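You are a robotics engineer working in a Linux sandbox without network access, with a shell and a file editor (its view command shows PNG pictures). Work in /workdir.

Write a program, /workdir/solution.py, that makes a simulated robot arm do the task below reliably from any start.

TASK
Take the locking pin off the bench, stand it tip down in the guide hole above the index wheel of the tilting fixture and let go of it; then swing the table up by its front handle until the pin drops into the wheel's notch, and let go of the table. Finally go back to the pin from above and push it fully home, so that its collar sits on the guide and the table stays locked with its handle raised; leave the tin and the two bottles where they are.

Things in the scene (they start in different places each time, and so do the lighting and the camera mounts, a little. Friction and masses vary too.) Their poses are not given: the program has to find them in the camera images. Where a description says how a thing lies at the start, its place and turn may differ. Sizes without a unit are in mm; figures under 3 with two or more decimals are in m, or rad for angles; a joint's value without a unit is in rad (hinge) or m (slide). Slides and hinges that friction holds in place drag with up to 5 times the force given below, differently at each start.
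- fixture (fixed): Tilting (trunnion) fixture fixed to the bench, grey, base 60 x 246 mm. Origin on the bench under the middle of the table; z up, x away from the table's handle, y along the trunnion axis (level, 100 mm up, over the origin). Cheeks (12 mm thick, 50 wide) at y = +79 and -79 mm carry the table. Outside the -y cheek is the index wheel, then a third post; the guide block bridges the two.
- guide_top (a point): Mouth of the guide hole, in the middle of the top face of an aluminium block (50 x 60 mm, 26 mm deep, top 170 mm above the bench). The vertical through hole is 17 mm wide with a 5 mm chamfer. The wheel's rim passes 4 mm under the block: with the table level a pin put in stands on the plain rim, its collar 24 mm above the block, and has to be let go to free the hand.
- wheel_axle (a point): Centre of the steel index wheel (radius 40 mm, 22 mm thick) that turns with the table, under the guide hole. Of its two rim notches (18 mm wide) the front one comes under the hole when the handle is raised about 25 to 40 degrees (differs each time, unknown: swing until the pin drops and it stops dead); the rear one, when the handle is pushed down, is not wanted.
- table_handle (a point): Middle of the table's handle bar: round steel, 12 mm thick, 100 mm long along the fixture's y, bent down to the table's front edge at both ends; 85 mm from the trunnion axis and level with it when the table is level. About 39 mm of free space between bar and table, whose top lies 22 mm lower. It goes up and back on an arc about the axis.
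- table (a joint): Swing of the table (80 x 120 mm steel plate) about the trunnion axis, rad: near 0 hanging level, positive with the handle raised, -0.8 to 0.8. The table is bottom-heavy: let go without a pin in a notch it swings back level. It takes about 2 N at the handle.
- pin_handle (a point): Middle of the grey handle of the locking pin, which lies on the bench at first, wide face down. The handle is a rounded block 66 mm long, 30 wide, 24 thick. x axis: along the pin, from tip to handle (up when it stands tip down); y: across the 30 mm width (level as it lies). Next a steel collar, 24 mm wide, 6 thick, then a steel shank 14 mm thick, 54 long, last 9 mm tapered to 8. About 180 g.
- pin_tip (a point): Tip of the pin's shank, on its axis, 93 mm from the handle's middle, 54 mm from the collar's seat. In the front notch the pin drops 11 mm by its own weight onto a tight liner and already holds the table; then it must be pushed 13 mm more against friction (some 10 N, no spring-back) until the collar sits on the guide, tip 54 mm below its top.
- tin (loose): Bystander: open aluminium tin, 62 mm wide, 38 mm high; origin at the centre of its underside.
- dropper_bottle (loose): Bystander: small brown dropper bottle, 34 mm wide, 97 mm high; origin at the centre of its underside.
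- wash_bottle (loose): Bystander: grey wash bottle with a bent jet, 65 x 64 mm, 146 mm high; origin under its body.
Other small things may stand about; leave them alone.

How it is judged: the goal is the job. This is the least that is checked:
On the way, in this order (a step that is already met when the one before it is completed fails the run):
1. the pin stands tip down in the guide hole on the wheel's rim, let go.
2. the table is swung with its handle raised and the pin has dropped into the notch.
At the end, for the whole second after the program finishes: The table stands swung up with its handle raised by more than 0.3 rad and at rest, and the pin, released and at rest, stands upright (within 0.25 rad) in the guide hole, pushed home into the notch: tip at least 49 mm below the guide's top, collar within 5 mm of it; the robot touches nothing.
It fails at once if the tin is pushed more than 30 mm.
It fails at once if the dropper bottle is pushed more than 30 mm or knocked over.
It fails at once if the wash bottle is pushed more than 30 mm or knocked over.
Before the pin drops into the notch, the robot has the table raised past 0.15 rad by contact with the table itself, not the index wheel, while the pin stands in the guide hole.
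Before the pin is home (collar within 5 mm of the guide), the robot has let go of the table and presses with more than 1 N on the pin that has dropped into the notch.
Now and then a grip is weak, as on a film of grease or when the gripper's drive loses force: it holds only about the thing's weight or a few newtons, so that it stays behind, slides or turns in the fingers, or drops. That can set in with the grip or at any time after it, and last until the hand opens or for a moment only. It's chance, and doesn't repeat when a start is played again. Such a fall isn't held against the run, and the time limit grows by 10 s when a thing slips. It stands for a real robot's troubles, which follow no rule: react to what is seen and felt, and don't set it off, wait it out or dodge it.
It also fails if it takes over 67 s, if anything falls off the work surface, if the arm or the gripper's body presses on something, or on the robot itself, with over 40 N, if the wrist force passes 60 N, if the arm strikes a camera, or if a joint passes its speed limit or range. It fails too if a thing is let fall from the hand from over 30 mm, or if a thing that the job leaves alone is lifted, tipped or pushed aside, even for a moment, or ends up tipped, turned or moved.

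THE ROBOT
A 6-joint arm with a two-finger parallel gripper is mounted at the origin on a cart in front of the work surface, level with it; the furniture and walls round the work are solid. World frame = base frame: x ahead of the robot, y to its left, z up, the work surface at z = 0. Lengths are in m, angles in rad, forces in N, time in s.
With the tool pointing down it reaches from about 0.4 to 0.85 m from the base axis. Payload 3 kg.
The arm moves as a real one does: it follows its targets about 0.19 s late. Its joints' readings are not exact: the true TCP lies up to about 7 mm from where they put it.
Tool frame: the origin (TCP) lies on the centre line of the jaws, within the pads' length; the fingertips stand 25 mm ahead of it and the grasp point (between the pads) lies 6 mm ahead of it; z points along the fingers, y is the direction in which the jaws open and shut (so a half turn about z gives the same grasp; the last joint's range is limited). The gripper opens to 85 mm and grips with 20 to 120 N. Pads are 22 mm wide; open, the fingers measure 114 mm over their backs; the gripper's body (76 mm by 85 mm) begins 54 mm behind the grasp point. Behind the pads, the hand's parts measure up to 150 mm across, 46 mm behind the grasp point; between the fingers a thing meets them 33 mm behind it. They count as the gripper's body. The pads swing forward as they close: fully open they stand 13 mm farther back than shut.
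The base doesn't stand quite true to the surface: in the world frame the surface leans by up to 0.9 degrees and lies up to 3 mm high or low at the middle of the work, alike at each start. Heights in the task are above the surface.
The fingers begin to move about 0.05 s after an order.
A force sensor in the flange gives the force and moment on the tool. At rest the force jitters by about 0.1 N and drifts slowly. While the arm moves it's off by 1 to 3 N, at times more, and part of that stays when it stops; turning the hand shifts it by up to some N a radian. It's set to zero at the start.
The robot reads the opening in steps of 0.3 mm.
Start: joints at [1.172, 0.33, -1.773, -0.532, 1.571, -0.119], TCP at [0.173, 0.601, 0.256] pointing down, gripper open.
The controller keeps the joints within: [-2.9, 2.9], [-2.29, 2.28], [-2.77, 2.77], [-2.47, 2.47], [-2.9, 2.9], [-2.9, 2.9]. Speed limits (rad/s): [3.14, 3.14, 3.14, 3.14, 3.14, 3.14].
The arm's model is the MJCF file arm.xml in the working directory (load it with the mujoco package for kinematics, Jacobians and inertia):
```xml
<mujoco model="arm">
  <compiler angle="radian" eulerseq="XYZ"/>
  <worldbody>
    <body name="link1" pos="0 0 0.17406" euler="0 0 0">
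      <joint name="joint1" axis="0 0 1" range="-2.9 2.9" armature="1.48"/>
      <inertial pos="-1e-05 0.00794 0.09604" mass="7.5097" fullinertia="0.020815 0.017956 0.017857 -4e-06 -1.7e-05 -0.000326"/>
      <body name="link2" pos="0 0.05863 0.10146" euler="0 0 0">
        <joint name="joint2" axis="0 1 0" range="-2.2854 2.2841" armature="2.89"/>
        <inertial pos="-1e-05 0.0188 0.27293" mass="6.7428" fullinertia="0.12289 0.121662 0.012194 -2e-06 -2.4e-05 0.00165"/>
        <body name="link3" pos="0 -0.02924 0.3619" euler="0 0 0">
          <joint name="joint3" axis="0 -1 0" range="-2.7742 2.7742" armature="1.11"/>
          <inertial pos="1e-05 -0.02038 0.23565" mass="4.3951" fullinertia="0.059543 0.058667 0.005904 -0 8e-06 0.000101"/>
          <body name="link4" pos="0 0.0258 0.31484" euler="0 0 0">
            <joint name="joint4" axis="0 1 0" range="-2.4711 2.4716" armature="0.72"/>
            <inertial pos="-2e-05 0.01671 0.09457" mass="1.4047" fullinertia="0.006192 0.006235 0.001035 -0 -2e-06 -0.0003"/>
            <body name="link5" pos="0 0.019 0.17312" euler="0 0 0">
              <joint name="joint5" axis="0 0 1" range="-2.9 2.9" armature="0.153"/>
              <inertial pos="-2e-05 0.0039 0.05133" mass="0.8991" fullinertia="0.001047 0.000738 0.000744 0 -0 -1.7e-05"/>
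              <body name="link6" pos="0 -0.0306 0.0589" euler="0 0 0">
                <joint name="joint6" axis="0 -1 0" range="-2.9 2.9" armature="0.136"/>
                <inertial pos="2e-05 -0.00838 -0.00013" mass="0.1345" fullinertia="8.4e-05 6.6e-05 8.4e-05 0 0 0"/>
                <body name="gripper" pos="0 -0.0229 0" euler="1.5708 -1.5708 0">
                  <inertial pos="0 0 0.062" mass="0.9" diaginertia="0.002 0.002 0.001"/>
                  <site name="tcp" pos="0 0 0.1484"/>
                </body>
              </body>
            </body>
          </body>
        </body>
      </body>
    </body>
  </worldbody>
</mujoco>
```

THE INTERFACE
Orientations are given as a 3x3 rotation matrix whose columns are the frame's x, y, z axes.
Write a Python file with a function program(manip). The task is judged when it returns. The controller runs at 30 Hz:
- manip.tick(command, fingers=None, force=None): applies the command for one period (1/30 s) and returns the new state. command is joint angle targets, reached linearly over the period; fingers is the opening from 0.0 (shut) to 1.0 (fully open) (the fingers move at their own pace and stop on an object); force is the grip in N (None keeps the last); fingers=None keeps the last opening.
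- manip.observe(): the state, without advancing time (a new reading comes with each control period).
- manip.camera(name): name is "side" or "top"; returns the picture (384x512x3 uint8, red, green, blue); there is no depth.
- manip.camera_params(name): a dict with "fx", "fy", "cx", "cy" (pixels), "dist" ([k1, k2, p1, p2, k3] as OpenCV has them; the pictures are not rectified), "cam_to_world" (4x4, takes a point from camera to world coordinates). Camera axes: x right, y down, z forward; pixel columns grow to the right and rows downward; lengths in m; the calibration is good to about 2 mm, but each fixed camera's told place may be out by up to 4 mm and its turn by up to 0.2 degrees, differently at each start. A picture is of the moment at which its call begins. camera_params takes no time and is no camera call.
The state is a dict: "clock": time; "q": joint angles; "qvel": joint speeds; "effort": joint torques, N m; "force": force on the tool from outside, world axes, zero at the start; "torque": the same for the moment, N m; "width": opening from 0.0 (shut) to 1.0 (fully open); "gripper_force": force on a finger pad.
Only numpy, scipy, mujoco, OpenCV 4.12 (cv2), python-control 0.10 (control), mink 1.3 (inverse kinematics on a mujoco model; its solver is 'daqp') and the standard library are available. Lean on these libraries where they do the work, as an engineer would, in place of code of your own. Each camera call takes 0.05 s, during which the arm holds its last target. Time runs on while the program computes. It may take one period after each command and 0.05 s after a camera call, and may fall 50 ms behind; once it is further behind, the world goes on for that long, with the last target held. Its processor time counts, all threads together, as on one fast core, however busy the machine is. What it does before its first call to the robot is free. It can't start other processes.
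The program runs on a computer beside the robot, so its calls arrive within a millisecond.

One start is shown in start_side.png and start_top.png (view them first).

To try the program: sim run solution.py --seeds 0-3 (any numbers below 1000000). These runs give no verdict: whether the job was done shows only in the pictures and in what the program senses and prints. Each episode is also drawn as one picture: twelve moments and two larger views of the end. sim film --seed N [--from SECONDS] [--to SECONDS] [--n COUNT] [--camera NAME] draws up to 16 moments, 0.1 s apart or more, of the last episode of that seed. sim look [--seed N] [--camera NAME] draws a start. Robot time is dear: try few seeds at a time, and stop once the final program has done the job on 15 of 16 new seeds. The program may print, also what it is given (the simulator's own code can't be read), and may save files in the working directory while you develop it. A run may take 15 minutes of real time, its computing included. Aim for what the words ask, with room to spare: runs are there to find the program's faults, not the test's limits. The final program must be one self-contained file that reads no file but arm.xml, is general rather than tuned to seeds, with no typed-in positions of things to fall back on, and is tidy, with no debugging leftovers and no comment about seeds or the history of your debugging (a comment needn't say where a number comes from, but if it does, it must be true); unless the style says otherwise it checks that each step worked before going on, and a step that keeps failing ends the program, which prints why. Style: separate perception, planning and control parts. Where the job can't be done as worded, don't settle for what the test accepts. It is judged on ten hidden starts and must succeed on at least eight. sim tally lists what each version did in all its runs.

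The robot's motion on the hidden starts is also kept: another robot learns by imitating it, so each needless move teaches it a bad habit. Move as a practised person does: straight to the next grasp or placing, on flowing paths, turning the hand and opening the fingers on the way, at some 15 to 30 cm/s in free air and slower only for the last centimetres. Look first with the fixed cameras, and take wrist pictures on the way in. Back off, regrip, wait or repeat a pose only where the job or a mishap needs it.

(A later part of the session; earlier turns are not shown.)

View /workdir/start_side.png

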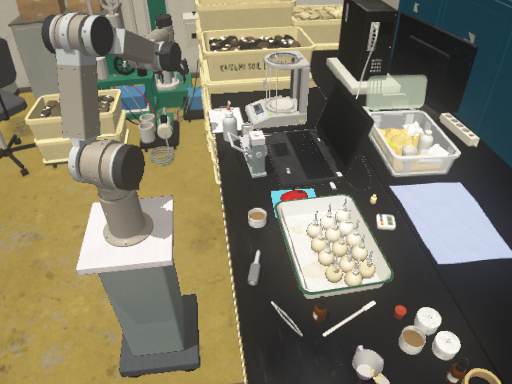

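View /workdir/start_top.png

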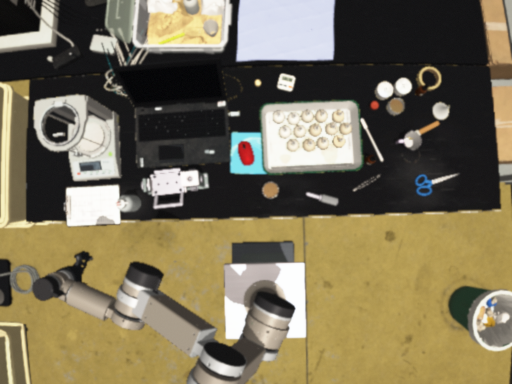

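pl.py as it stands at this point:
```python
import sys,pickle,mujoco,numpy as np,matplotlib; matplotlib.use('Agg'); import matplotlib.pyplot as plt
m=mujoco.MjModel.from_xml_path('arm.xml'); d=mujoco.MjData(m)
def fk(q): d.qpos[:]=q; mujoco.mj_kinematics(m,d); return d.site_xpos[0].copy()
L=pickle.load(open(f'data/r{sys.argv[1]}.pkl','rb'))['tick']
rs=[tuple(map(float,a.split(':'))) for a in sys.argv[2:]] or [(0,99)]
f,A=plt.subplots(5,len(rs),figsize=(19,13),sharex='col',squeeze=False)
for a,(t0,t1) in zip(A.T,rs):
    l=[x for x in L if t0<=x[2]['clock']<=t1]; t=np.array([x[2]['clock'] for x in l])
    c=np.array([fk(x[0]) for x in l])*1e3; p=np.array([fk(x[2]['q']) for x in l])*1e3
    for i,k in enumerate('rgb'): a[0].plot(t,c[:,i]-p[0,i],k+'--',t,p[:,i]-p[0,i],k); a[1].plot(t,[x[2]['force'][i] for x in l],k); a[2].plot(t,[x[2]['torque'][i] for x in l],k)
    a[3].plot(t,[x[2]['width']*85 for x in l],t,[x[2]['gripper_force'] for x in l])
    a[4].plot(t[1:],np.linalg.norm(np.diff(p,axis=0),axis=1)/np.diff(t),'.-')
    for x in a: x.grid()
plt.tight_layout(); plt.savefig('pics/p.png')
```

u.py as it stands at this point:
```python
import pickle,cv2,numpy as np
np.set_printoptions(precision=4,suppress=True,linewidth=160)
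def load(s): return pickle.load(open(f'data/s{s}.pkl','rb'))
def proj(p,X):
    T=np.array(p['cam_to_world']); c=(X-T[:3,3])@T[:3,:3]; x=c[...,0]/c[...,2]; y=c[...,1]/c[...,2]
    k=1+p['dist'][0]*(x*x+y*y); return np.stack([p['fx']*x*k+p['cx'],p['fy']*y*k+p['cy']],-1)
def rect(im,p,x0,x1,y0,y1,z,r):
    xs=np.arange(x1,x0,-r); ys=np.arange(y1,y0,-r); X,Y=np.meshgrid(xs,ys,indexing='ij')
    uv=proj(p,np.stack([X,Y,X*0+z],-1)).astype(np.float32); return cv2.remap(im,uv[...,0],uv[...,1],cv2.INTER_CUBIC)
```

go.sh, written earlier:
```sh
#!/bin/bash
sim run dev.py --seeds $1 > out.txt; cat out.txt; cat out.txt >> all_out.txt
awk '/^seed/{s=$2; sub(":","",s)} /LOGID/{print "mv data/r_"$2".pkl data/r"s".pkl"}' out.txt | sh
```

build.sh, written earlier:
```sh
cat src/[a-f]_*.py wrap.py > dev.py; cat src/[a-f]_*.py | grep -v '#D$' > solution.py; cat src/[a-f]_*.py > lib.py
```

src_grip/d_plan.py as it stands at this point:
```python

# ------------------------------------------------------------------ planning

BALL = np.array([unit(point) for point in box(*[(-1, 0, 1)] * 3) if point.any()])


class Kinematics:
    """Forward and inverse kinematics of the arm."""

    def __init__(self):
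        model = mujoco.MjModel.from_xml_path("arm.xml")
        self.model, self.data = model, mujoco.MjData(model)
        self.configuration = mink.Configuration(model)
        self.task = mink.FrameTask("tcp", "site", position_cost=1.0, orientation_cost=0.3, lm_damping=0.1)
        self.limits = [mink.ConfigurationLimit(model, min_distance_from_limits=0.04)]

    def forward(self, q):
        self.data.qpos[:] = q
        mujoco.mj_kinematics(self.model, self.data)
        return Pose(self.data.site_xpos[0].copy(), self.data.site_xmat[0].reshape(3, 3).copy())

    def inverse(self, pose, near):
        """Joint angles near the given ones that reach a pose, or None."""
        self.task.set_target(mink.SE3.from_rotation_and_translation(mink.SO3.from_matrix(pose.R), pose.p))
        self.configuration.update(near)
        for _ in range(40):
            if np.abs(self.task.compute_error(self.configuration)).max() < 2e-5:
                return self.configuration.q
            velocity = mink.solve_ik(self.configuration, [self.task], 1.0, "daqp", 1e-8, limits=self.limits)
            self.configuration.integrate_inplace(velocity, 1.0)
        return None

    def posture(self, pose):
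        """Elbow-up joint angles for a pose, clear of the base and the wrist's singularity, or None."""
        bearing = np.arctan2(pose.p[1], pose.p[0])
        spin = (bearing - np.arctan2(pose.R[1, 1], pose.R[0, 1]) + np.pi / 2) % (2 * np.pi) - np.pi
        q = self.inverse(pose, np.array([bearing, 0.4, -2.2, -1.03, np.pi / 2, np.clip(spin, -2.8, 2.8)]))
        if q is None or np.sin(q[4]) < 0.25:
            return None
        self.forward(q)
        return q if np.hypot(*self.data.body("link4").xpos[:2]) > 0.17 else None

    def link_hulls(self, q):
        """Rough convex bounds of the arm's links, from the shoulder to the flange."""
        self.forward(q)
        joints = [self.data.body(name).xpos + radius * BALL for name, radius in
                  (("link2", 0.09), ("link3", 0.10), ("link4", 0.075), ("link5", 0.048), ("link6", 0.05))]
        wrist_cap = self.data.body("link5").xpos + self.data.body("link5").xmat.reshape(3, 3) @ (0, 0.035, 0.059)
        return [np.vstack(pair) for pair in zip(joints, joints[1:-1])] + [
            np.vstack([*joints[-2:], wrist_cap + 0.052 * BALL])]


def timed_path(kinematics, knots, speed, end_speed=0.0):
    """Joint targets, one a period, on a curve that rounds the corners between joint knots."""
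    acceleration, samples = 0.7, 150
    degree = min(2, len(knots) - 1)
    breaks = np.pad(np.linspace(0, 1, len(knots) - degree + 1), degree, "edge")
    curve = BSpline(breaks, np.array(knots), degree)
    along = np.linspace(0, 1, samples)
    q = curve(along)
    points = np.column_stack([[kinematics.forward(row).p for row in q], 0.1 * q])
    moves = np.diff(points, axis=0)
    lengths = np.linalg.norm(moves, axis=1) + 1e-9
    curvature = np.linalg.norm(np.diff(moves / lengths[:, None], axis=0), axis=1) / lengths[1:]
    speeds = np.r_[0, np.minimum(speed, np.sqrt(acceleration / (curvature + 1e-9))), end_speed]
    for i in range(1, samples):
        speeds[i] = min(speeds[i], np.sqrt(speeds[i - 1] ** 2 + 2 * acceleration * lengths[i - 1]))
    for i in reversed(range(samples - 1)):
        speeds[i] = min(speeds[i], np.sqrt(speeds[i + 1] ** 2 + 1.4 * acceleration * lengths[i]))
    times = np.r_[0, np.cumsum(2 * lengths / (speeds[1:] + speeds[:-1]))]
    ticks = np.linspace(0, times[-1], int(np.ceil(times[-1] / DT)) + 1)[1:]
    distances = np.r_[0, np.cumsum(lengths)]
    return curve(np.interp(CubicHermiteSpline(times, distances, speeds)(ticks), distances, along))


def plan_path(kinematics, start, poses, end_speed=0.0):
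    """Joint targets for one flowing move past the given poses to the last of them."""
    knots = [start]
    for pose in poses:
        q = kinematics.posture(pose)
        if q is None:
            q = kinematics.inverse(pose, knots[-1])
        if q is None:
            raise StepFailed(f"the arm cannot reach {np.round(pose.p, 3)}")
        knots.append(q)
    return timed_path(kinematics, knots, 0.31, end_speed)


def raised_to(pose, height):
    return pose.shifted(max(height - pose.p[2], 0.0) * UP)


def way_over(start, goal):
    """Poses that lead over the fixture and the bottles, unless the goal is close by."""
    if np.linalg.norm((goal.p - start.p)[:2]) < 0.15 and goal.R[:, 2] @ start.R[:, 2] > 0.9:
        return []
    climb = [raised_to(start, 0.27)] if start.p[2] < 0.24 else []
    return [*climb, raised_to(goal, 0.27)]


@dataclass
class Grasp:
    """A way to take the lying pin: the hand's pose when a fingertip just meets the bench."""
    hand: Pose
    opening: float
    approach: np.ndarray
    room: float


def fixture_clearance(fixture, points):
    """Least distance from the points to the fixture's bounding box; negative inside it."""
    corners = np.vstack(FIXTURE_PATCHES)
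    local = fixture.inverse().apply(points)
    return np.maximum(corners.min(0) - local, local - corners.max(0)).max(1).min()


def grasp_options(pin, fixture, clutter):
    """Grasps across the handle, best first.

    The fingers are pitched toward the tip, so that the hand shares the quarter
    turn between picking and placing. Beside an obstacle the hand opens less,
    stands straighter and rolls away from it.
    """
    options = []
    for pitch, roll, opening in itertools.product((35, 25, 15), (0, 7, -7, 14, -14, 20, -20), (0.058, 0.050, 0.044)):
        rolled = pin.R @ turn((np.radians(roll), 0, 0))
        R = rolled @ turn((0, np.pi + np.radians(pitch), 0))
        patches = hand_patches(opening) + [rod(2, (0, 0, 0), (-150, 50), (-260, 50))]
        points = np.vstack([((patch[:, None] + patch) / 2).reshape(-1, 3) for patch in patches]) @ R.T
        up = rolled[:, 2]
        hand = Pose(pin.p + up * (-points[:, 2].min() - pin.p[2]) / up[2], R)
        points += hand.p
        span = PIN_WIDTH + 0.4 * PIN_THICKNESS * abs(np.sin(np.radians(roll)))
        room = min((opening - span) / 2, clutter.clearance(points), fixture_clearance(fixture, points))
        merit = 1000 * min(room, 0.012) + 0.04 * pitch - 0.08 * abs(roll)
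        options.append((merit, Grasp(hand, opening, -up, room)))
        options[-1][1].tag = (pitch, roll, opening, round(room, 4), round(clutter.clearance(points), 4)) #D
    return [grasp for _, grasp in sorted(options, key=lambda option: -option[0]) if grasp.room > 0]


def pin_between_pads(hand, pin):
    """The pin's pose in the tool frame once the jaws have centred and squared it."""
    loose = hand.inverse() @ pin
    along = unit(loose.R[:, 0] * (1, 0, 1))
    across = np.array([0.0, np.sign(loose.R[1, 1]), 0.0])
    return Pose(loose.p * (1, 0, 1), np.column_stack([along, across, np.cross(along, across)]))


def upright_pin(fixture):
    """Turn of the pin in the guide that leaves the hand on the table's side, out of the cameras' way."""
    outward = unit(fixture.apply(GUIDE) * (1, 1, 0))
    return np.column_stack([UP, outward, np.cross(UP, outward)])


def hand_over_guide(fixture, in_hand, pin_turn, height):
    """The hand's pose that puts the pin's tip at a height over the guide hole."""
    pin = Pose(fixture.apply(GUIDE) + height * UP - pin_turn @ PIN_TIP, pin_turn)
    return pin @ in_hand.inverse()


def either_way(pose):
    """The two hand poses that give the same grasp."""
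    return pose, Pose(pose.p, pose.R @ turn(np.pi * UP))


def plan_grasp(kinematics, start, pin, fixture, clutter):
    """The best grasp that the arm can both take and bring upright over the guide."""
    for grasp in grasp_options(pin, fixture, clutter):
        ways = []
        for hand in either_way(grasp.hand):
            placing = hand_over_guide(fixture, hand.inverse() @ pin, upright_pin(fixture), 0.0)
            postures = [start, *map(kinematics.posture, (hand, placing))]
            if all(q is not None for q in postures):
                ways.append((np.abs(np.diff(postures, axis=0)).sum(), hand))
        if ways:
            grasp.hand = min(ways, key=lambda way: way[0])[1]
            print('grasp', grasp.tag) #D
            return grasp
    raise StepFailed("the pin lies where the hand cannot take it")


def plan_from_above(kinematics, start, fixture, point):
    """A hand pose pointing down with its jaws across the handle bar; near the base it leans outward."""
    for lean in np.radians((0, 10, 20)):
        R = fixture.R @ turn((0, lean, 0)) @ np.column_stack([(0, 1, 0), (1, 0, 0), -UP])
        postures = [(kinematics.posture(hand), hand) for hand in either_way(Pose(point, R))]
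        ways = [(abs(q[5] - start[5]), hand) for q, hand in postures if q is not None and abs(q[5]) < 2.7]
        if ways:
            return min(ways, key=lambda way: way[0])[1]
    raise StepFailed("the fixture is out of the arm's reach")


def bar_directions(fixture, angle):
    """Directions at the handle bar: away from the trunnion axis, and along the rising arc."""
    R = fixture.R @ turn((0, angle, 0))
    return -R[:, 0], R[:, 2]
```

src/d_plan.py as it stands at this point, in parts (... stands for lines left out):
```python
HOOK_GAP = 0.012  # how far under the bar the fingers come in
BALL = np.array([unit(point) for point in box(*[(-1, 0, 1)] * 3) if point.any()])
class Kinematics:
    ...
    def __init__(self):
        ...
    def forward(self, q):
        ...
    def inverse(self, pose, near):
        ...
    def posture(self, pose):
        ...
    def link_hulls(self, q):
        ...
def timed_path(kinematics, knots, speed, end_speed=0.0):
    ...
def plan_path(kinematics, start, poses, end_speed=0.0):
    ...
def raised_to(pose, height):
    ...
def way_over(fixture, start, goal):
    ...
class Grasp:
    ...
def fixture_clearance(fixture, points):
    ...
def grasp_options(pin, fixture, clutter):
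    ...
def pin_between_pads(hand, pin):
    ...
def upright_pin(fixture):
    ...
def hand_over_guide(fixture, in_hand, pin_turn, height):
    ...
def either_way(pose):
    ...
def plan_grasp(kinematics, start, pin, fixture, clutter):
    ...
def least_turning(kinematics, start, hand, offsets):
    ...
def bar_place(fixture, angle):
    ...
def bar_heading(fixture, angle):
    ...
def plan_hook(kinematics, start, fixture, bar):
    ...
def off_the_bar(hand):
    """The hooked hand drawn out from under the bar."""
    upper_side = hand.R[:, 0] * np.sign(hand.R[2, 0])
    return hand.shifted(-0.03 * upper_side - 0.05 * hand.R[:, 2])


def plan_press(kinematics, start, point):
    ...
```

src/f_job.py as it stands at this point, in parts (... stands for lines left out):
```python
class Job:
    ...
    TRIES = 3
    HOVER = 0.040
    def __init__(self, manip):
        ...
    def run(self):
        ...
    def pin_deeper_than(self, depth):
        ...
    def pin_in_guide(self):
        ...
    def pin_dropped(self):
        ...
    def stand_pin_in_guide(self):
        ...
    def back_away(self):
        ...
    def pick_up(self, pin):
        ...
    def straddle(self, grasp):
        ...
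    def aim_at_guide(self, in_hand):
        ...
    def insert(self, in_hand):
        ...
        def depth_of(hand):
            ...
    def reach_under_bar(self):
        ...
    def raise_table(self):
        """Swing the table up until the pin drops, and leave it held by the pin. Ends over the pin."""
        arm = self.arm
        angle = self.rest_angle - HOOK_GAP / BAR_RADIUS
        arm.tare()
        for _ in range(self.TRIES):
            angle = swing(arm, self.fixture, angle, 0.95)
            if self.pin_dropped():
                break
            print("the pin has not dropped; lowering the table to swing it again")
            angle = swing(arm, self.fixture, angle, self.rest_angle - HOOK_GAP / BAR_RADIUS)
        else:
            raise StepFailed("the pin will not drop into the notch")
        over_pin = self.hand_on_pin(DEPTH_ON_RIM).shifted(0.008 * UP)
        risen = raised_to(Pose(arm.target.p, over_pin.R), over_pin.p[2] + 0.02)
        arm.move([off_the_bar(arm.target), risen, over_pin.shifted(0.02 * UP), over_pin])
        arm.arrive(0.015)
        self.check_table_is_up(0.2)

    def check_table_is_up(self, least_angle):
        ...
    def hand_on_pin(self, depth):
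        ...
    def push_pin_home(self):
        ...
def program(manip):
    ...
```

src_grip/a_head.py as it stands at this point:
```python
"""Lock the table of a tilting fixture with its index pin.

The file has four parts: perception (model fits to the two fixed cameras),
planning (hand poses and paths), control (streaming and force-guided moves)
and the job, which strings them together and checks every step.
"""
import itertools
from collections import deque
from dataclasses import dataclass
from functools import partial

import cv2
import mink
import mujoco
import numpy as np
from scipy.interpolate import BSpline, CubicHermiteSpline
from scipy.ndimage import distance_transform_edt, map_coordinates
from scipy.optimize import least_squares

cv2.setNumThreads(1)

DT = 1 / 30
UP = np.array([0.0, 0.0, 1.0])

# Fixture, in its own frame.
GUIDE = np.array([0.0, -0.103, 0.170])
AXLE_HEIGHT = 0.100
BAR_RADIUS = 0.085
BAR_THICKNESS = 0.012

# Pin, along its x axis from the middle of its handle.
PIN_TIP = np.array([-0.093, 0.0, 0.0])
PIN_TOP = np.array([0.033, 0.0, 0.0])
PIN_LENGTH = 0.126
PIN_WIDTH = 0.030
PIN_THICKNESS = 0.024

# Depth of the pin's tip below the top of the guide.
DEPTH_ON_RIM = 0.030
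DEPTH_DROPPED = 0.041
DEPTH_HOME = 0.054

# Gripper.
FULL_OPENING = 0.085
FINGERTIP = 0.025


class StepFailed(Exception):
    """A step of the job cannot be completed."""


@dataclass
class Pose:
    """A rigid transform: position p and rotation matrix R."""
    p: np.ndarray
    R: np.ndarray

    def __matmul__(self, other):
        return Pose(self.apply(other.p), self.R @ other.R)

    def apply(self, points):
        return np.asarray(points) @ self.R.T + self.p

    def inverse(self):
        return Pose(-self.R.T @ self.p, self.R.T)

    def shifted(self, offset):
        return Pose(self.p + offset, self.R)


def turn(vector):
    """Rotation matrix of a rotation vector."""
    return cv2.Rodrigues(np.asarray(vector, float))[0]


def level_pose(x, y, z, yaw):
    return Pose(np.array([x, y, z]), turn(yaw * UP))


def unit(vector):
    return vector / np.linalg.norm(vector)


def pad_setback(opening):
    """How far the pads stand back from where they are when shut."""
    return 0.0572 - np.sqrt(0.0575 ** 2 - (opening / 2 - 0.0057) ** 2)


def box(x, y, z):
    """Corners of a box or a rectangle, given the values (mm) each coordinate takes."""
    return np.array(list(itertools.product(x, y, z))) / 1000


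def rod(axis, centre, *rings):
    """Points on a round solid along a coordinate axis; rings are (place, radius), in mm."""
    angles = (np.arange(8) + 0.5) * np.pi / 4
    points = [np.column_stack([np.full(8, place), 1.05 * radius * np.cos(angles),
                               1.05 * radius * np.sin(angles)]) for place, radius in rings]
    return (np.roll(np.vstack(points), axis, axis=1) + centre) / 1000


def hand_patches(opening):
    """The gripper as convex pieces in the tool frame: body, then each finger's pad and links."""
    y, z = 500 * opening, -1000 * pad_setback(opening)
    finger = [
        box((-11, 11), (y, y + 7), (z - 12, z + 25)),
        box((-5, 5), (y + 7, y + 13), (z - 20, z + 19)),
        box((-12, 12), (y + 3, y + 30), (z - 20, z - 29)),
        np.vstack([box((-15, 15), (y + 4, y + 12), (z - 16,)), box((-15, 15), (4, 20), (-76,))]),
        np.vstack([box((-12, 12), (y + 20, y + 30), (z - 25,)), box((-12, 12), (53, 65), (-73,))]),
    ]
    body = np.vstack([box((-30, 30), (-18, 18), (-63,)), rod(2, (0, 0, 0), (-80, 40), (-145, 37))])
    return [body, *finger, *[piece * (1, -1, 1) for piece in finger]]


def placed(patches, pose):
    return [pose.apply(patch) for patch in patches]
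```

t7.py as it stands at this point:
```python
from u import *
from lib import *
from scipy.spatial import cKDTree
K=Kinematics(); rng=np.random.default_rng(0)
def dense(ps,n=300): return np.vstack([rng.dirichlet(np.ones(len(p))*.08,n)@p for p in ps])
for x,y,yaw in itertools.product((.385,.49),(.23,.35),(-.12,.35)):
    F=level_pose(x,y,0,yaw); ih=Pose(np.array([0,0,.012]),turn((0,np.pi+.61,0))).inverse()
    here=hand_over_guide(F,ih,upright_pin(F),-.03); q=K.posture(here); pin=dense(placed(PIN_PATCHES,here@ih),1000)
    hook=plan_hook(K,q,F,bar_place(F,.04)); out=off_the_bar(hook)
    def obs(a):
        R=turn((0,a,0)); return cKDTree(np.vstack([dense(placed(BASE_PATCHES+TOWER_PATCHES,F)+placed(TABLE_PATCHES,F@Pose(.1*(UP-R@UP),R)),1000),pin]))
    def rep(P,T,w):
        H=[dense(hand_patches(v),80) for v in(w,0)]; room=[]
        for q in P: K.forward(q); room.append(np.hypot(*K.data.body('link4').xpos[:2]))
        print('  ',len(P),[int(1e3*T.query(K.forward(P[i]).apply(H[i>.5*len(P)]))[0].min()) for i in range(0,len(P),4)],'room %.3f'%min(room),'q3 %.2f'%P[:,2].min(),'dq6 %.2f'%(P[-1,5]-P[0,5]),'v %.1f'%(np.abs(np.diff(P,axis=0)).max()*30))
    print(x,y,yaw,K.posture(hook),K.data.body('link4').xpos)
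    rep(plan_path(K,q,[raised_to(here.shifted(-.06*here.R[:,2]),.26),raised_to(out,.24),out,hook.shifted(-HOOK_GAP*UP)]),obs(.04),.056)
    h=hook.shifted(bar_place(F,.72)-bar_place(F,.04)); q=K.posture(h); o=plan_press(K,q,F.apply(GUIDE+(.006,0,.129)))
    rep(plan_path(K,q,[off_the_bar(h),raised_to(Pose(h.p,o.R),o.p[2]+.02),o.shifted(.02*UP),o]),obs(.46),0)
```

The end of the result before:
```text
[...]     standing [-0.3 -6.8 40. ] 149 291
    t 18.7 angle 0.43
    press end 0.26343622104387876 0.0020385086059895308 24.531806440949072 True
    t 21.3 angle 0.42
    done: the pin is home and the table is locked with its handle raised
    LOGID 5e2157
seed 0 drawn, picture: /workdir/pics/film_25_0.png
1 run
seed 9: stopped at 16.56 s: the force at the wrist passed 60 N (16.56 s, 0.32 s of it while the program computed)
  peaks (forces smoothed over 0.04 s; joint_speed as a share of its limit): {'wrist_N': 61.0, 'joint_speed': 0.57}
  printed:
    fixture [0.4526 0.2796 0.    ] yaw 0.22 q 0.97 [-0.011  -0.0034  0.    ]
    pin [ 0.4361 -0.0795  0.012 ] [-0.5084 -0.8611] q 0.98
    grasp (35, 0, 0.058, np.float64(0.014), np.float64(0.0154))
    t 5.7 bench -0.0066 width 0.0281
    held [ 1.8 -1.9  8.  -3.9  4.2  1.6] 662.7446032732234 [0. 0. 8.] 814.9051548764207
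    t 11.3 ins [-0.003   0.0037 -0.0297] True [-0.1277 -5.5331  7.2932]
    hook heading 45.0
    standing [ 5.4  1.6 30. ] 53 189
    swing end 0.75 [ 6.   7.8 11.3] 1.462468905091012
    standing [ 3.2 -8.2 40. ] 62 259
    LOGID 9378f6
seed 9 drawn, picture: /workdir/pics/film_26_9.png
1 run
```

```bash
cd /workdir; python pl.py 9 11:15.5 15.3:17; sim film --seed 9 --from 15.7 --to 16.6 --n 9
```

View /workdir/pics/p.png

```text
picture: /workdir/pics/part_0_9.png
```

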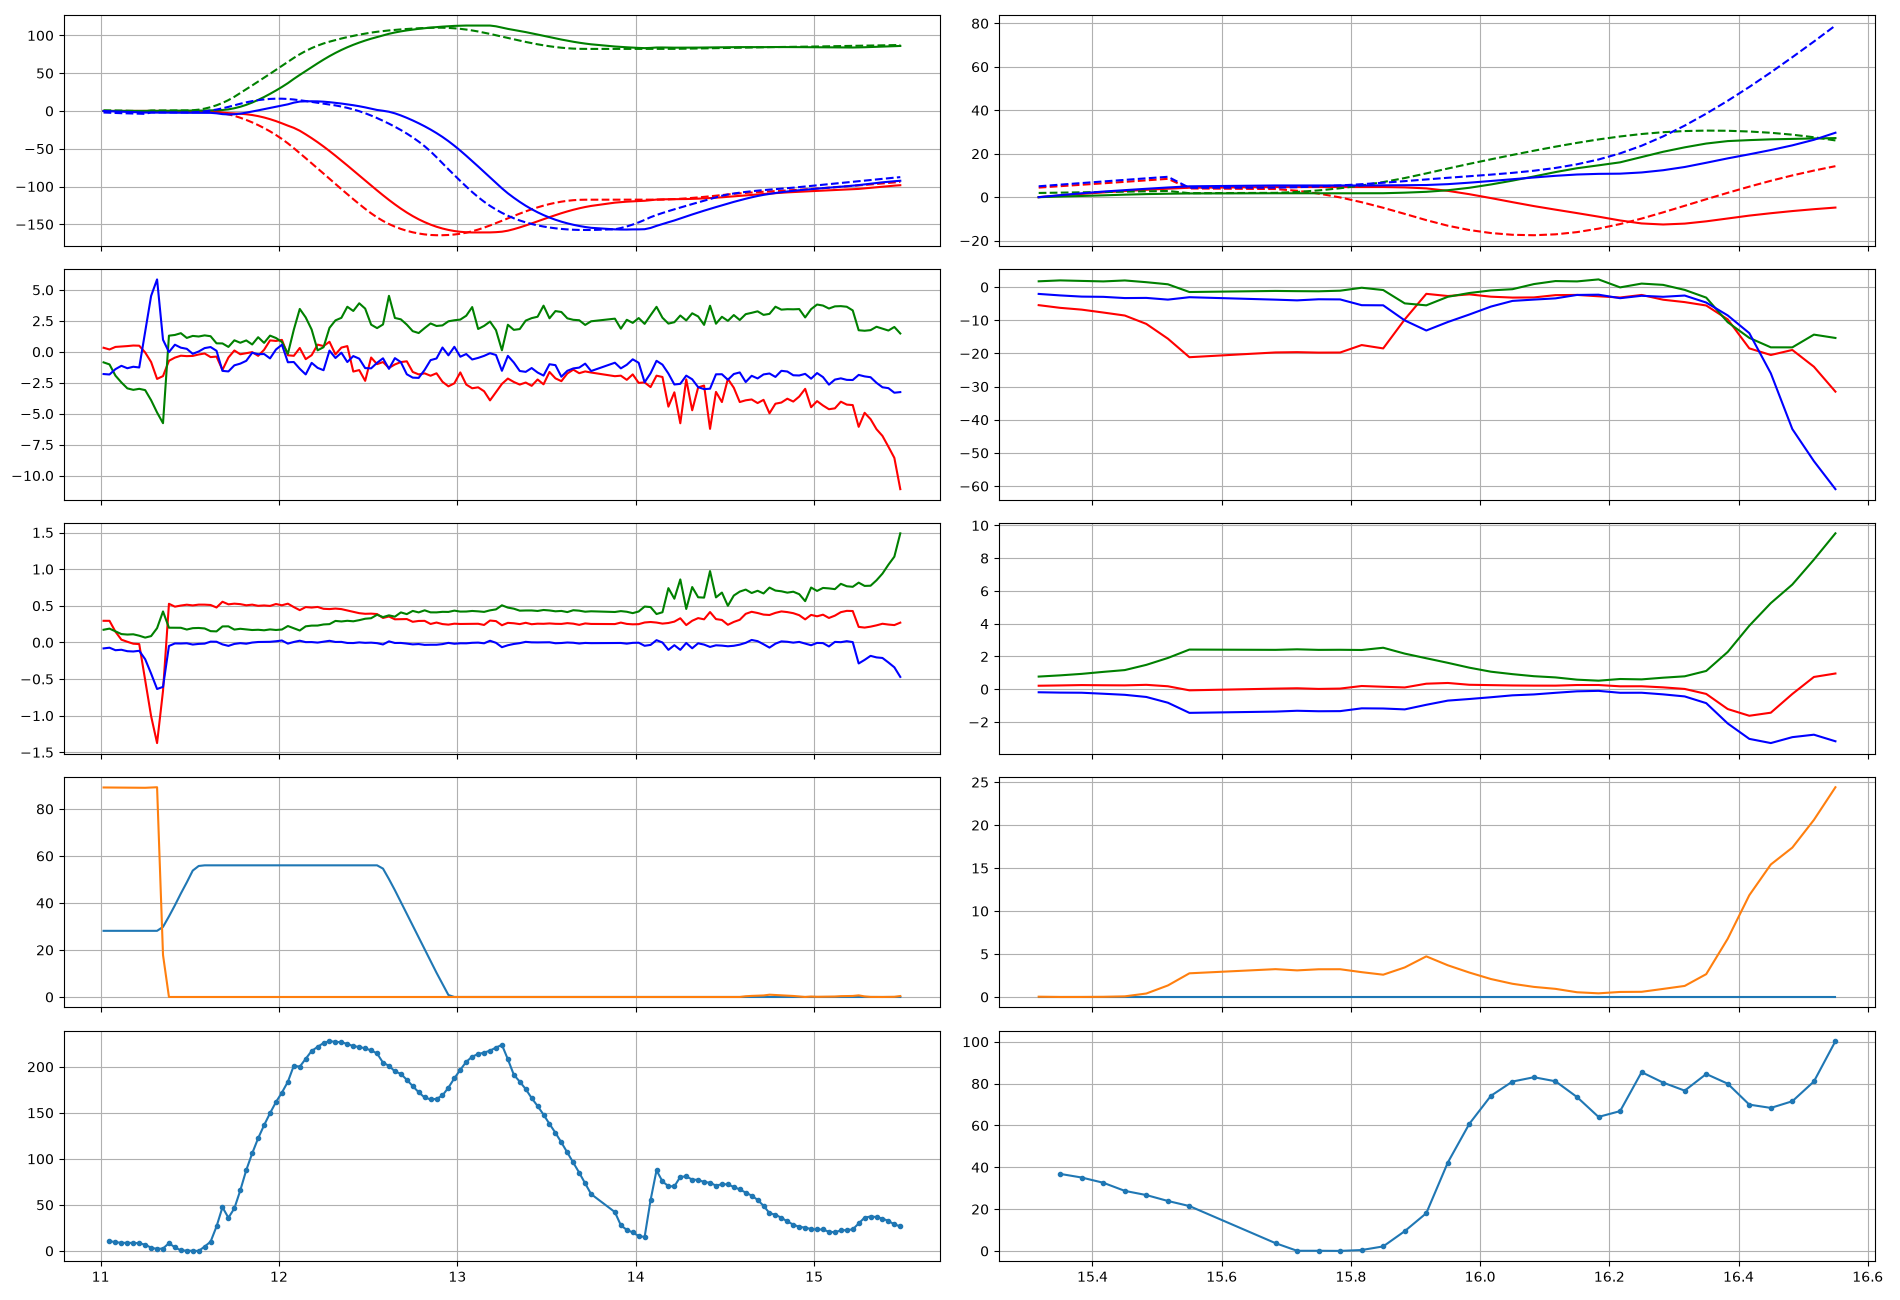

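```bash
cd /workdir; python - <<'E'
s=open('src/d_plan.py').read()
a=s.index('def timed_path'); b=s.index('    along = np.linspace(0, 1, samples)')
s=s[:a]+'''def rounded_curve(kinematics, knots):
    """A joint-space curve on 0..1 along which the TCP rounds the corners between joint knots.

    The TCP's place is blended in cylindrical coordinates, so long moves arc round the base.
    """
    degree = min(2, len(knots) - 1)
    breaks = np.pad(np.linspace(0, 1, len(knots) - degree + 1), degree, "edge")
    x, y, z = np.transpose([kinematics.forward(q).p for q in knots])
    blend = BSpline(breaks, np.column_stack([np.hypot(x, y), np.arctan2(y, x), z, knots]), degree)
    along = np.linspace(0, 1, 6 * (len(knots) - degree) + 1)
    postures = []
    for radius, bearing, height, *guess in blend(along):
        place = np.array([radius * np.cos(bearing), radius * np.sin(bearing), height])
        q = kinematics.inverse(Pose(place, kinematics.forward(guess).R), np.array(guess))
        postures.append(guess if q is None else q)
    return CubicSpline(along, postures)


def timed_path(kinematics, curve, end_speed):
    """Joint targets, one a period, that run along a curve within limits of speed and acceleration."""
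    speed, acceleration, samples = 0.30, 0.7, 150
'''+s[b:]
s=s.replace("timed_path(kinematics, knots, 0.31, end_speed)","timed_path(kinematics, rounded_curve(kinematics, knots), end_speed)")
s=s.replace("-0.03 * upper_side - 0.05 * hand","-0.04 * upper_side - 0.048 * hand")
open('src/d_plan.py','w').write(s)
s=open('src/f_job.py').read()
a=s.index('        risen = '); b=s.index('        arm.arrive(0.015)')
s=s[:a]+'''        outside = off_the_bar(arm.target)
        risen = raised_to(Pose(arm.target.p, over_pin.R), over_pin.p[2] + 0.02)
        arm.move([outside, outside.shifted(0.07 * UP), risen, over_pin.shifted(0.02 * UP), over_pin])
'''+s[b:]
open('src/f_job.py','w').write(s)
E
sed -i 's/BSpline, CubicHermiteSpline/BSpline, CubicHermiteSpline, CubicSpline/' src/a_head.py
sed -i 's/\[off_the_bar(h),/[off_the_bar(h),off_the_bar(h).shifted(.07*UP),/' t7.py
sh build.sh; python t7.py && ./go.sh 8-11 && python pl.py 9
```

View /workdir/pics/p.png

```text
hook heading 45.0
0.385 0.23 -0.12 [ 0.938   0.428  -2.5461 -1.0715  0.7091 -1.6965] [0.0754 0.1961 0.2943]
   63 [14, 15, 15, 32, 62, 95, 108, 95, 93, 76, 51, 32, 21, 18, 10, 6] room 0.210 q3 -2.55 dq6 -0.55 v 1.5
   65 [0, 0, 0, 18, 34, 50, 67, 87, 108, 120, 100, 73, 44, 27, 20, 12, 9] room 0.170 q3 -2.51 dq6 -0.19 v 1.5
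hook heading 19.0
0.385 0.23 0.35 [ 0.9246  0.4503 -2.6436 -1.0982  0.5414 -2.0229] [0.0598 0.171  0.2869]
   67 [13, 14, 14, 32, 58, 89, 108, 93, 81, 86, 65, 42, 27, 21, 11, 8, 4] room 0.181 q3 -2.64 dq6 -0.83 v 1.8
   68 [0, 0, 0, 15, 31, 44, 61, 80, 101, 119, 114, 92, 64, 36, 24, 18, 11] room 0.168 q3 -2.58 dq6 -0.17 v 1.7
hook heading 45.0
0.385 0.35 -0.12 [ 1.0726  0.484  -2.1309 -0.575   0.7618 -1.5115] [0.1076 0.3133 0.3237]
   60 [14, 13, 16, 32, 63, 97, 104, 90, 89, 68, 43, 27, 20, 14, 7] room 0.260 q3 -2.26 dq6 -0.32 v 1.0
   64 [0, 0, 1, 21, 39, 55, 72, 92, 113, 117, 95, 66, 38, 26, 19, 12] room 0.221 q3 -2.20 dq6 -0.17 v 1.4
hook heading 45.0
0.385 0.35 0.35 [ 1.0547  0.929  -2.549  -2.0101  0.6674 -2.2532] [0.0438 0.189  0.195 ]
   67 [14, 15, 17, 31, 59, 89, 114, 102, 90, 89, 71, 51, 33, 23, 19, 12, 7] room 0.183 q3 -2.64 dq6 -1.03 v 1.5
   68 [0, 0, 0, 18, 35, 50, 65, 80, 97, 115, 114, 94, 66, 38, 25, 18, 11] room 0.193 q3 -2.60 dq6 -0.15 v 1.7
hook heading 45.0
0.49 0.23 -0.12 [ 0.7625  0.6614 -2.3975 -1.3646  0.6692 -1.9657] [0.1414 0.2114 0.2473]
   63 [14, 14, 15, 35, 64, 95, 110, 96, 94, 78, 53, 33, 22, 19, 12, 8] room 0.254 q3 -2.40 dq6 -0.74 v 1.3
   65 [0, 0, 0, 18, 35, 51, 68, 86, 107, 120, 100, 73, 45, 28, 21, 13, 9] room 0.260 q3 -2.37 dq6 -0.15 v 1.6
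hook heading 25.0
0.49 0.23 0.35 [ 0.7276  1.019  -2.5025 -2.0521  0.5266 -2.5081] [0.1062 0.1685 0.1728]
   69 [14, 14, 14, 27, 53, 80, 108, 101, 87, 93, 78, 56, 38, 25, 20, 11, 6, 5] room 0.182 q3 -2.64 dq6 -1.26 v 1.6
   70 [0, 0, 0, 15, 31, 45, 59, 75, 90, 107, 122, 103, 78, 49, 30, 22, 16, 10] room 0.197 q3 -2.59 dq6 0.01 v 1.8
hook heading 45.0
0.49 0.35 -0.12 [ 0.9144  0.6296 -2.0335 -0.7868  0.7017 -1.731 ] [0.1748 0.3173 0.2885]
   60 [13, 14, 17, 33, 65, 99, 105, 92, 89, 68, 42, 27, 20, 13, 7] room 0.342 q3 -2.03 dq6 -0.48 v 0.9
   64 [0, 0, 1, 21, 36, 53, 72, 92, 113, 116, 95, 67, 39, 25, 18, 11] room 0.311 q3 -2.00 dq6 -0.14 v 1.6
hook heading 45.0
0.49 0.35 0.35 [ 0.8593  1.073  -2.3061 -2.1441  0.7103 -2.554 ] [0.1175 0.2208 0.1423]
   68 [14, 13, 15, 29, 56, 82, 104, 108, 96, 98, 85, 66, 44, 29, 21, 14, 8] room 0.218 q3 -2.52 dq6 -1.28 v 1.8
   70 [0, 0, 1, 21, 37, 52, 65, 78, 92, 109, 121, 103, 80, 52, 30, 22, 15, 9] room 0.234 q3 -2.47 dq6 0.06 v 1.9
seed 8: stopped at 5.95 s: the force at the wrist passed 60 N (5.95 s, 0.28 s of it while the program computed)
  peaks (forces smoothed over 0.04 s; joint_speed as a share of its limit): {'wrist_N': 60.08, 'joint_speed': 0.3}
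  printed:
    fixture [0.4626 0.345  0.    ] yaw 0.23 q 0.98 [ 0.0014 -0.0123  0.    ]
    pin [ 0.3869 -0.2747  0.012 ] [-0.4557 -0.8901] q 0.98
    grasp (35, 0, 0.058, np.float64(0.014), np.float64(0.0674))
    LOGID 5b8a19
seed 9: ran (22.15 s, 0.32 s of it while the program computed)
  peaks (forces smoothed over 0.04 s; joint_speed as a share of its limit): {'wrist_N': 35.2, 'joint_speed': 0.55}
  printed:
    fixture [0.4526 0.2796 0.    ] yaw 0.22 q 0.97 [-0.011  -0.0034  0.    ]
    pin [ 0.4361 -0.0795  0.012 ] [-0.5084 -0.8611] q 0.98
    grasp (35, 0, 0.058, np.float64(0.014), np.float64(0.0154))
    t 5.7 bench -0.0065 width 0.0281
    held [ 1.8 -1.8  8.  -4.   4.   1.5] 654.8324256481363 [0. 0. 8.] 820.6095515272993
    t 11.4 ins [-0.0027  0.0037 -0.03  ] True [-2.1488 -7.1753 11.1917]
    hook heading 45.0
    standing [ 4.8 -0.2 31.8] 56 198
    swing end 0.77 [ 6.4  9.7 13.7] 1.3776113734628261
    standing [ 2.4 -9.  39.8] 67 258
    t 18.2 angle 0.47
    press end 0.2629112931947116 0.002175233517951236 26.831678668041928 True
    t 20.8 angle 0.46
    done: the pin is home and the table is locked with its handle raised
    LOGID 9378f6
seed 10: stopped at 5.82 s: the force at the wrist passed 60 N (5.82 s, 0.28 s of it while the program computed)
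  peaks (forces smoothed over 0.04 s; joint_speed as a share of its limit): {'wrist_N': 60.27, 'joint_speed': 0.29}
  printed:
    fixture [0.4538 0.2796 0.    ] yaw 0.00 q 0.98 [-0.0021  0.0012  0.    ]
    pin [ 0.3966 -0.2195  0.012 ] [-0.3046 -0.9525] q 0.98
    grasp (35, 0, 0.058, np.float64(0.014), np.float64(0.0491))
    LOGID c111d0
seed 11: stopped at 5.77 s: the force at the wrist passed 60 N (5.77 s, 0.28 s of it while the program computed)
  peaks (forces smoothed over 0.04 s; joint_speed as a share of its limit): {'wrist_N': 61.09, 'joint_speed': 0.26}
  printed:
    fixture [0.4183 0.3281 0.    ] yaw -0.04 q 0.92 [0.0057 0.0023 0.    ]
    pin [ 0.399  -0.2408  0.012 ] [-0.0504 -0.9987] q 0.98
    grasp (35, 0, 0.058, np.float64(0.014), np.float64(0.0372))
    LOGID 79f506
seed 8 drawn, picture: /workdir/pics/film_30_8.png
seed 9 drawn, picture: /workdir/pics/film_30_9.png
seed 10 drawn, picture: /workdir/pics/film_30_10.png
seed 11 drawn, picture: /workdir/pics/film_30_11.png
4 run
```

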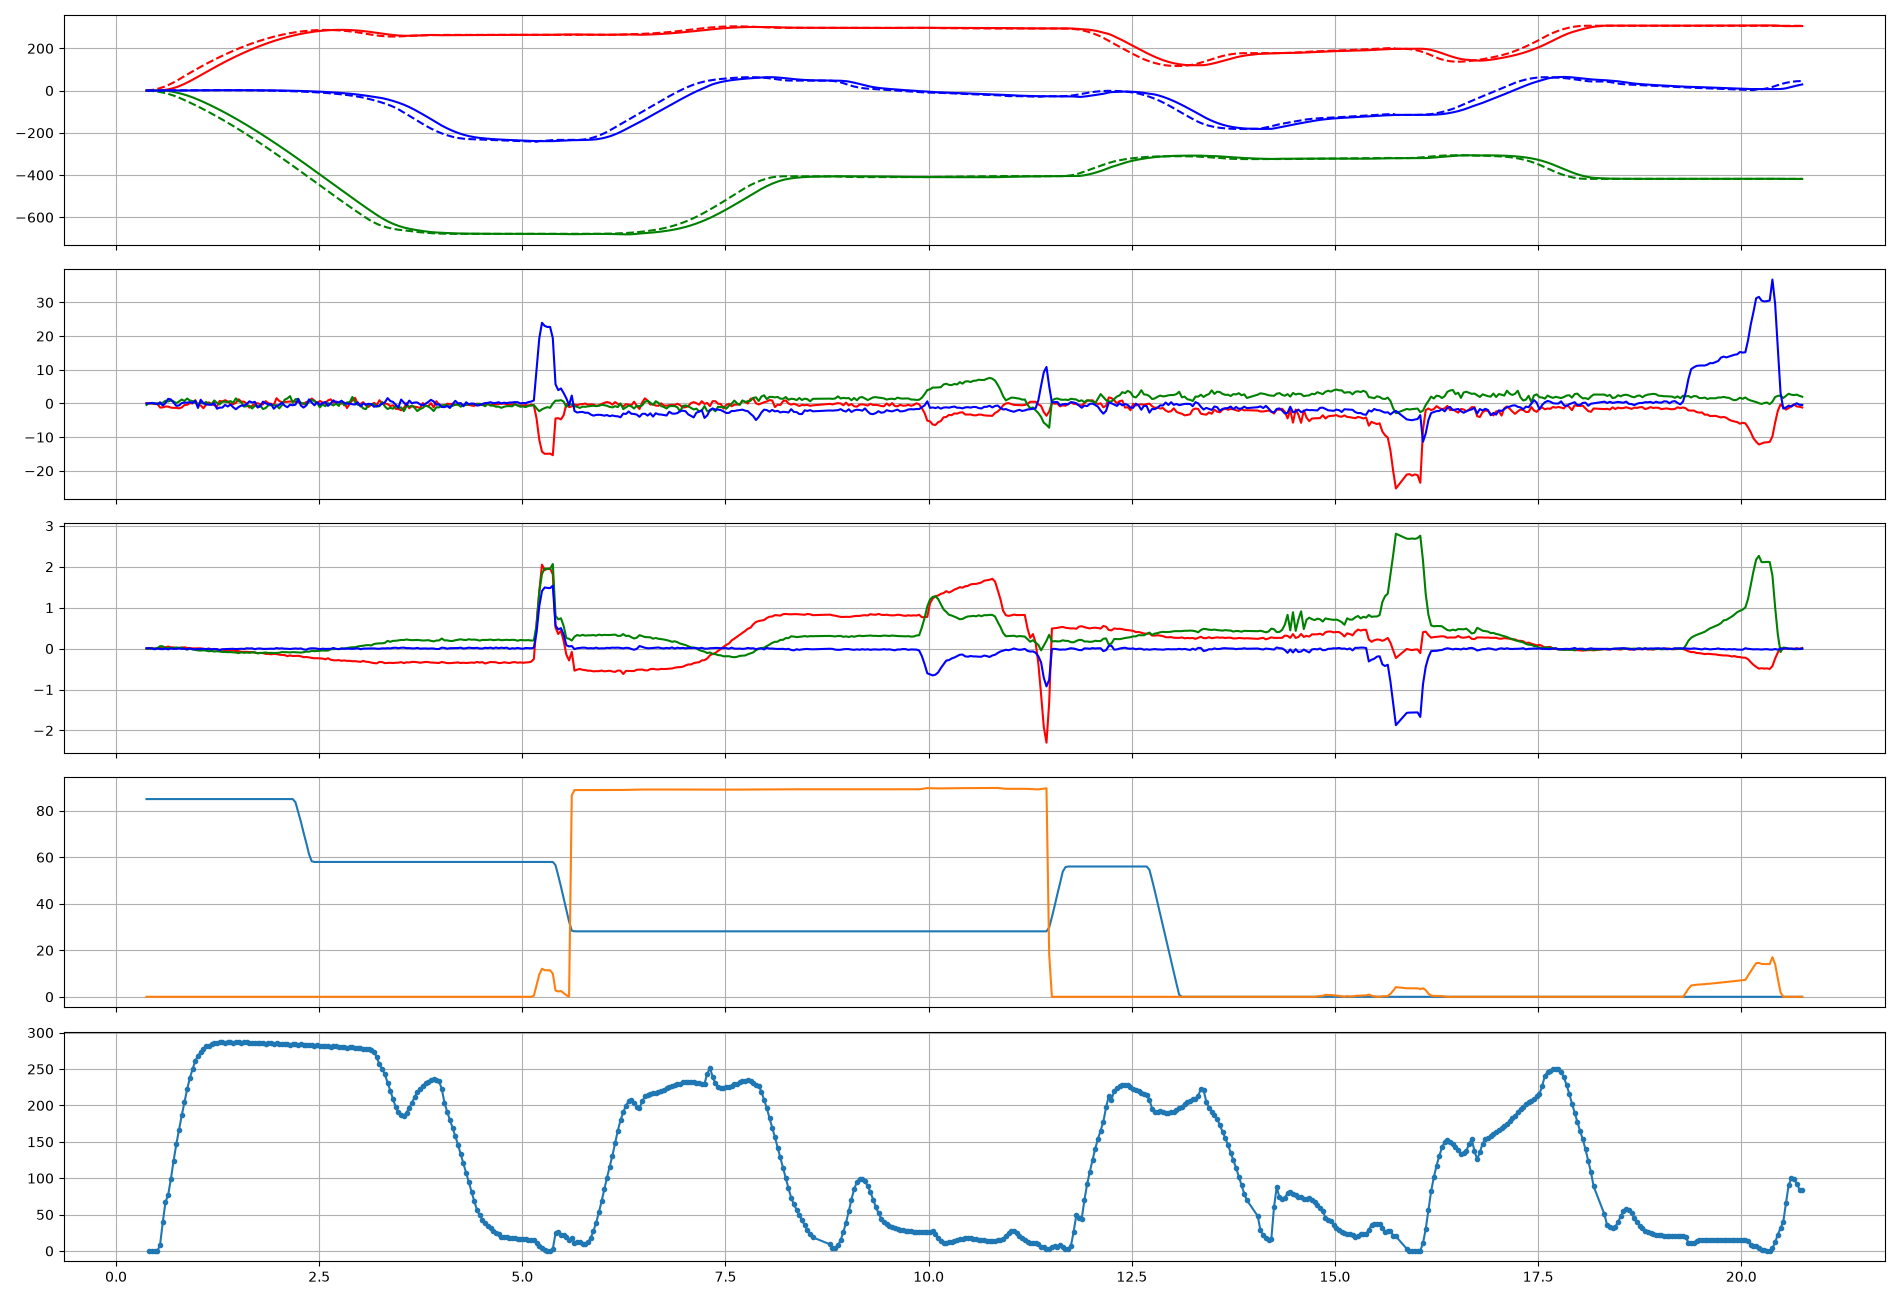

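```bash
cd /workdir; cat > d.py <<'E'
from u import *; from lib import *; import sys
K=Kinematics()
L=pickle.load(open(f'data/r{sys.argv[1]}.pkl','rb'))['tick']
for c,f,s in L:
    if float(sys.argv[2])<s['clock']<float(sys.argv[3]): print('%.2f'%s['clock'],np.round(K.forward(c).p*1e3,1),np.round(K.forward(s['q']).p*1e3,1),np.round(s['force'],1),'%.1f %.1f %.1f'%(f*85,s['width']*85,s['gripper_force']))
E
python d.py 10 5.3 6; python d.py 8 5.5 6
```

```text
5.31 [ 396.4 -219.4   16.5] [ 396.3 -219.2   19.3] [ 2.8 -0.3  0.7] 58.0 58.0 0.0
5.34 [ 396.4 -219.4   16. ] [ 396.3 -219.2   18.8] [ 3.2 -0.2  0.4] 58.0 58.0 0.0
5.38 [ 396.4 -219.4   15.5] [ 396.4 -219.3   18.3] [ 3.2 -0.   0.4] 58.0 58.0 0.0
5.41 [ 396.4 -219.4   15. ] [ 396.4 -219.3   17.8] [3.  0.3 0.4] 58.0 58.0 0.0
5.44 [ 396.4 -219.4   14.5] [ 396.4 -219.3   17.3] [ 3.1 -0.3  0.3] 58.0 58.0 0.0
5.47 [ 396.4 -219.4   14. ] [ 396.4 -219.3   16.8] [ 3.1 -0.3  0.4] 58.0 58.0 0.0
5.51 [ 396.4 -219.4   13.5] [ 396.4 -219.3   16.3] [3.2 0.2 0.8] 58.0 58.0 0.1
5.54 [ 396.4 -219.4   13. ] [ 396.4 -219.4   15.8] [ 0.6  1.4 10.6] 58.0 58.0 5.1
5.58 [ 396.4 -219.4   16.4] [ 396.6 -219.5   15.5] [-4.4  5.3 25.4] 58.0 58.0 12.4
5.61 [ 396.4 -219.4   16.7] [ 396.7 -219.6   15.3] [-8.7  8.8 36.6] 58.0 58.0 17.9
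5.64 [ 396.4 -219.4   17.4] [ 396.7 -219.6   15.3] [-9.1  9.8 36. ] 58.0 58.0 17.6
5.67 [ 396.4 -219.4   18.7] [ 396.7 -219.6   15.4] [-9.2  9.6 35.6] 58.0 58.0 17.5
5.71 [ 396.4 -219.4   20. ] [ 396.7 -219.6   15.4] [-8.8  9.5 36. ] 58.0 58.0 17.5
5.74 [ 396.4 -219.4   20.9] [ 396.7 -219.6   15.4] [-9.2  9.5 35.5] 0.0 58.0 17.5
5.78 [ 396.4 -219.4   21.4] [ 396.6 -219.7   15.6] [-24.4  13.3  36.9] 0.0 56.9 18.0
5.81 [ 396.4 -219.4   21.6] [ 396.2 -220.2   16. ] [-37.3  11.   61. ] 0.0 52.7 30.1
5.51 [ 386.6 -272.8   15.5] [ 386.6 -272.6   18.3] [4.3 5.  2.3] 58.0 58.0 0.0
5.54 [ 386.6 -272.8   15. ] [ 386.6 -272.6   17.8] [4.1 4.7 2. ] 58.0 58.0 0.0
5.58 [ 386.6 -272.8   14.5] [ 386.6 -272.7   17.3] [4.4 4.8 2. ] 58.0 58.0 0.0
5.61 [ 386.6 -272.8   14. ] [ 386.6 -272.7   16.8] [4.5 4.7 2.2] 58.0 58.0 0.0
5.64 [ 386.6 -272.8   13.5] [ 386.6 -272.7   16.3] [4.3 4.9 2. ] 58.0 58.0 0.0
5.67 [ 386.6 -272.8   13. ] [ 386.6 -272.7   15.8] [3.2 5.2 7. ] 58.0 58.0 2.8
5.71 [ 386.6 -272.8   16.4] [ 386.7 -272.8   15.5] [-0.6  9.1 20. ] 58.0 58.0 9.1
5.74 [ 386.6 -272.8   16.7] [ 386.8 -272.9   15.3] [-4.4 12.6 30.2] 58.0 58.0 14.1
5.78 [ 386.6 -272.8   17.4] [ 386.8 -273.    15.3] [-4.5 13.6 29.7] 58.0 58.0 13.8
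5.81 [ 386.6 -272.8   18.7] [ 386.8 -273.    15.3] [-4.3 13.5 30. ] 58.0 58.0 13.8
5.84 [ 386.6 -272.8   20. ] [ 386.8 -273.    15.3] [-4.4 13.5 29.7] 58.0 58.0 13.8
5.88 [ 386.6 -272.8   20.9] [ 386.8 -273.    15.3] [-4.7 13.5 29.8] 0.0 58.0 13.8
5.91 [ 386.6 -272.8   21.4] [ 386.8 -273.    15.5] [-20.3  19.2  34.2] 0.0 56.9 16.0
5.94 [ 386.6 -272.7   21.6] [ 386.2 -273.4   15.8] [-39.6  26.9  65.7] 0.0 53.0 31.5
```

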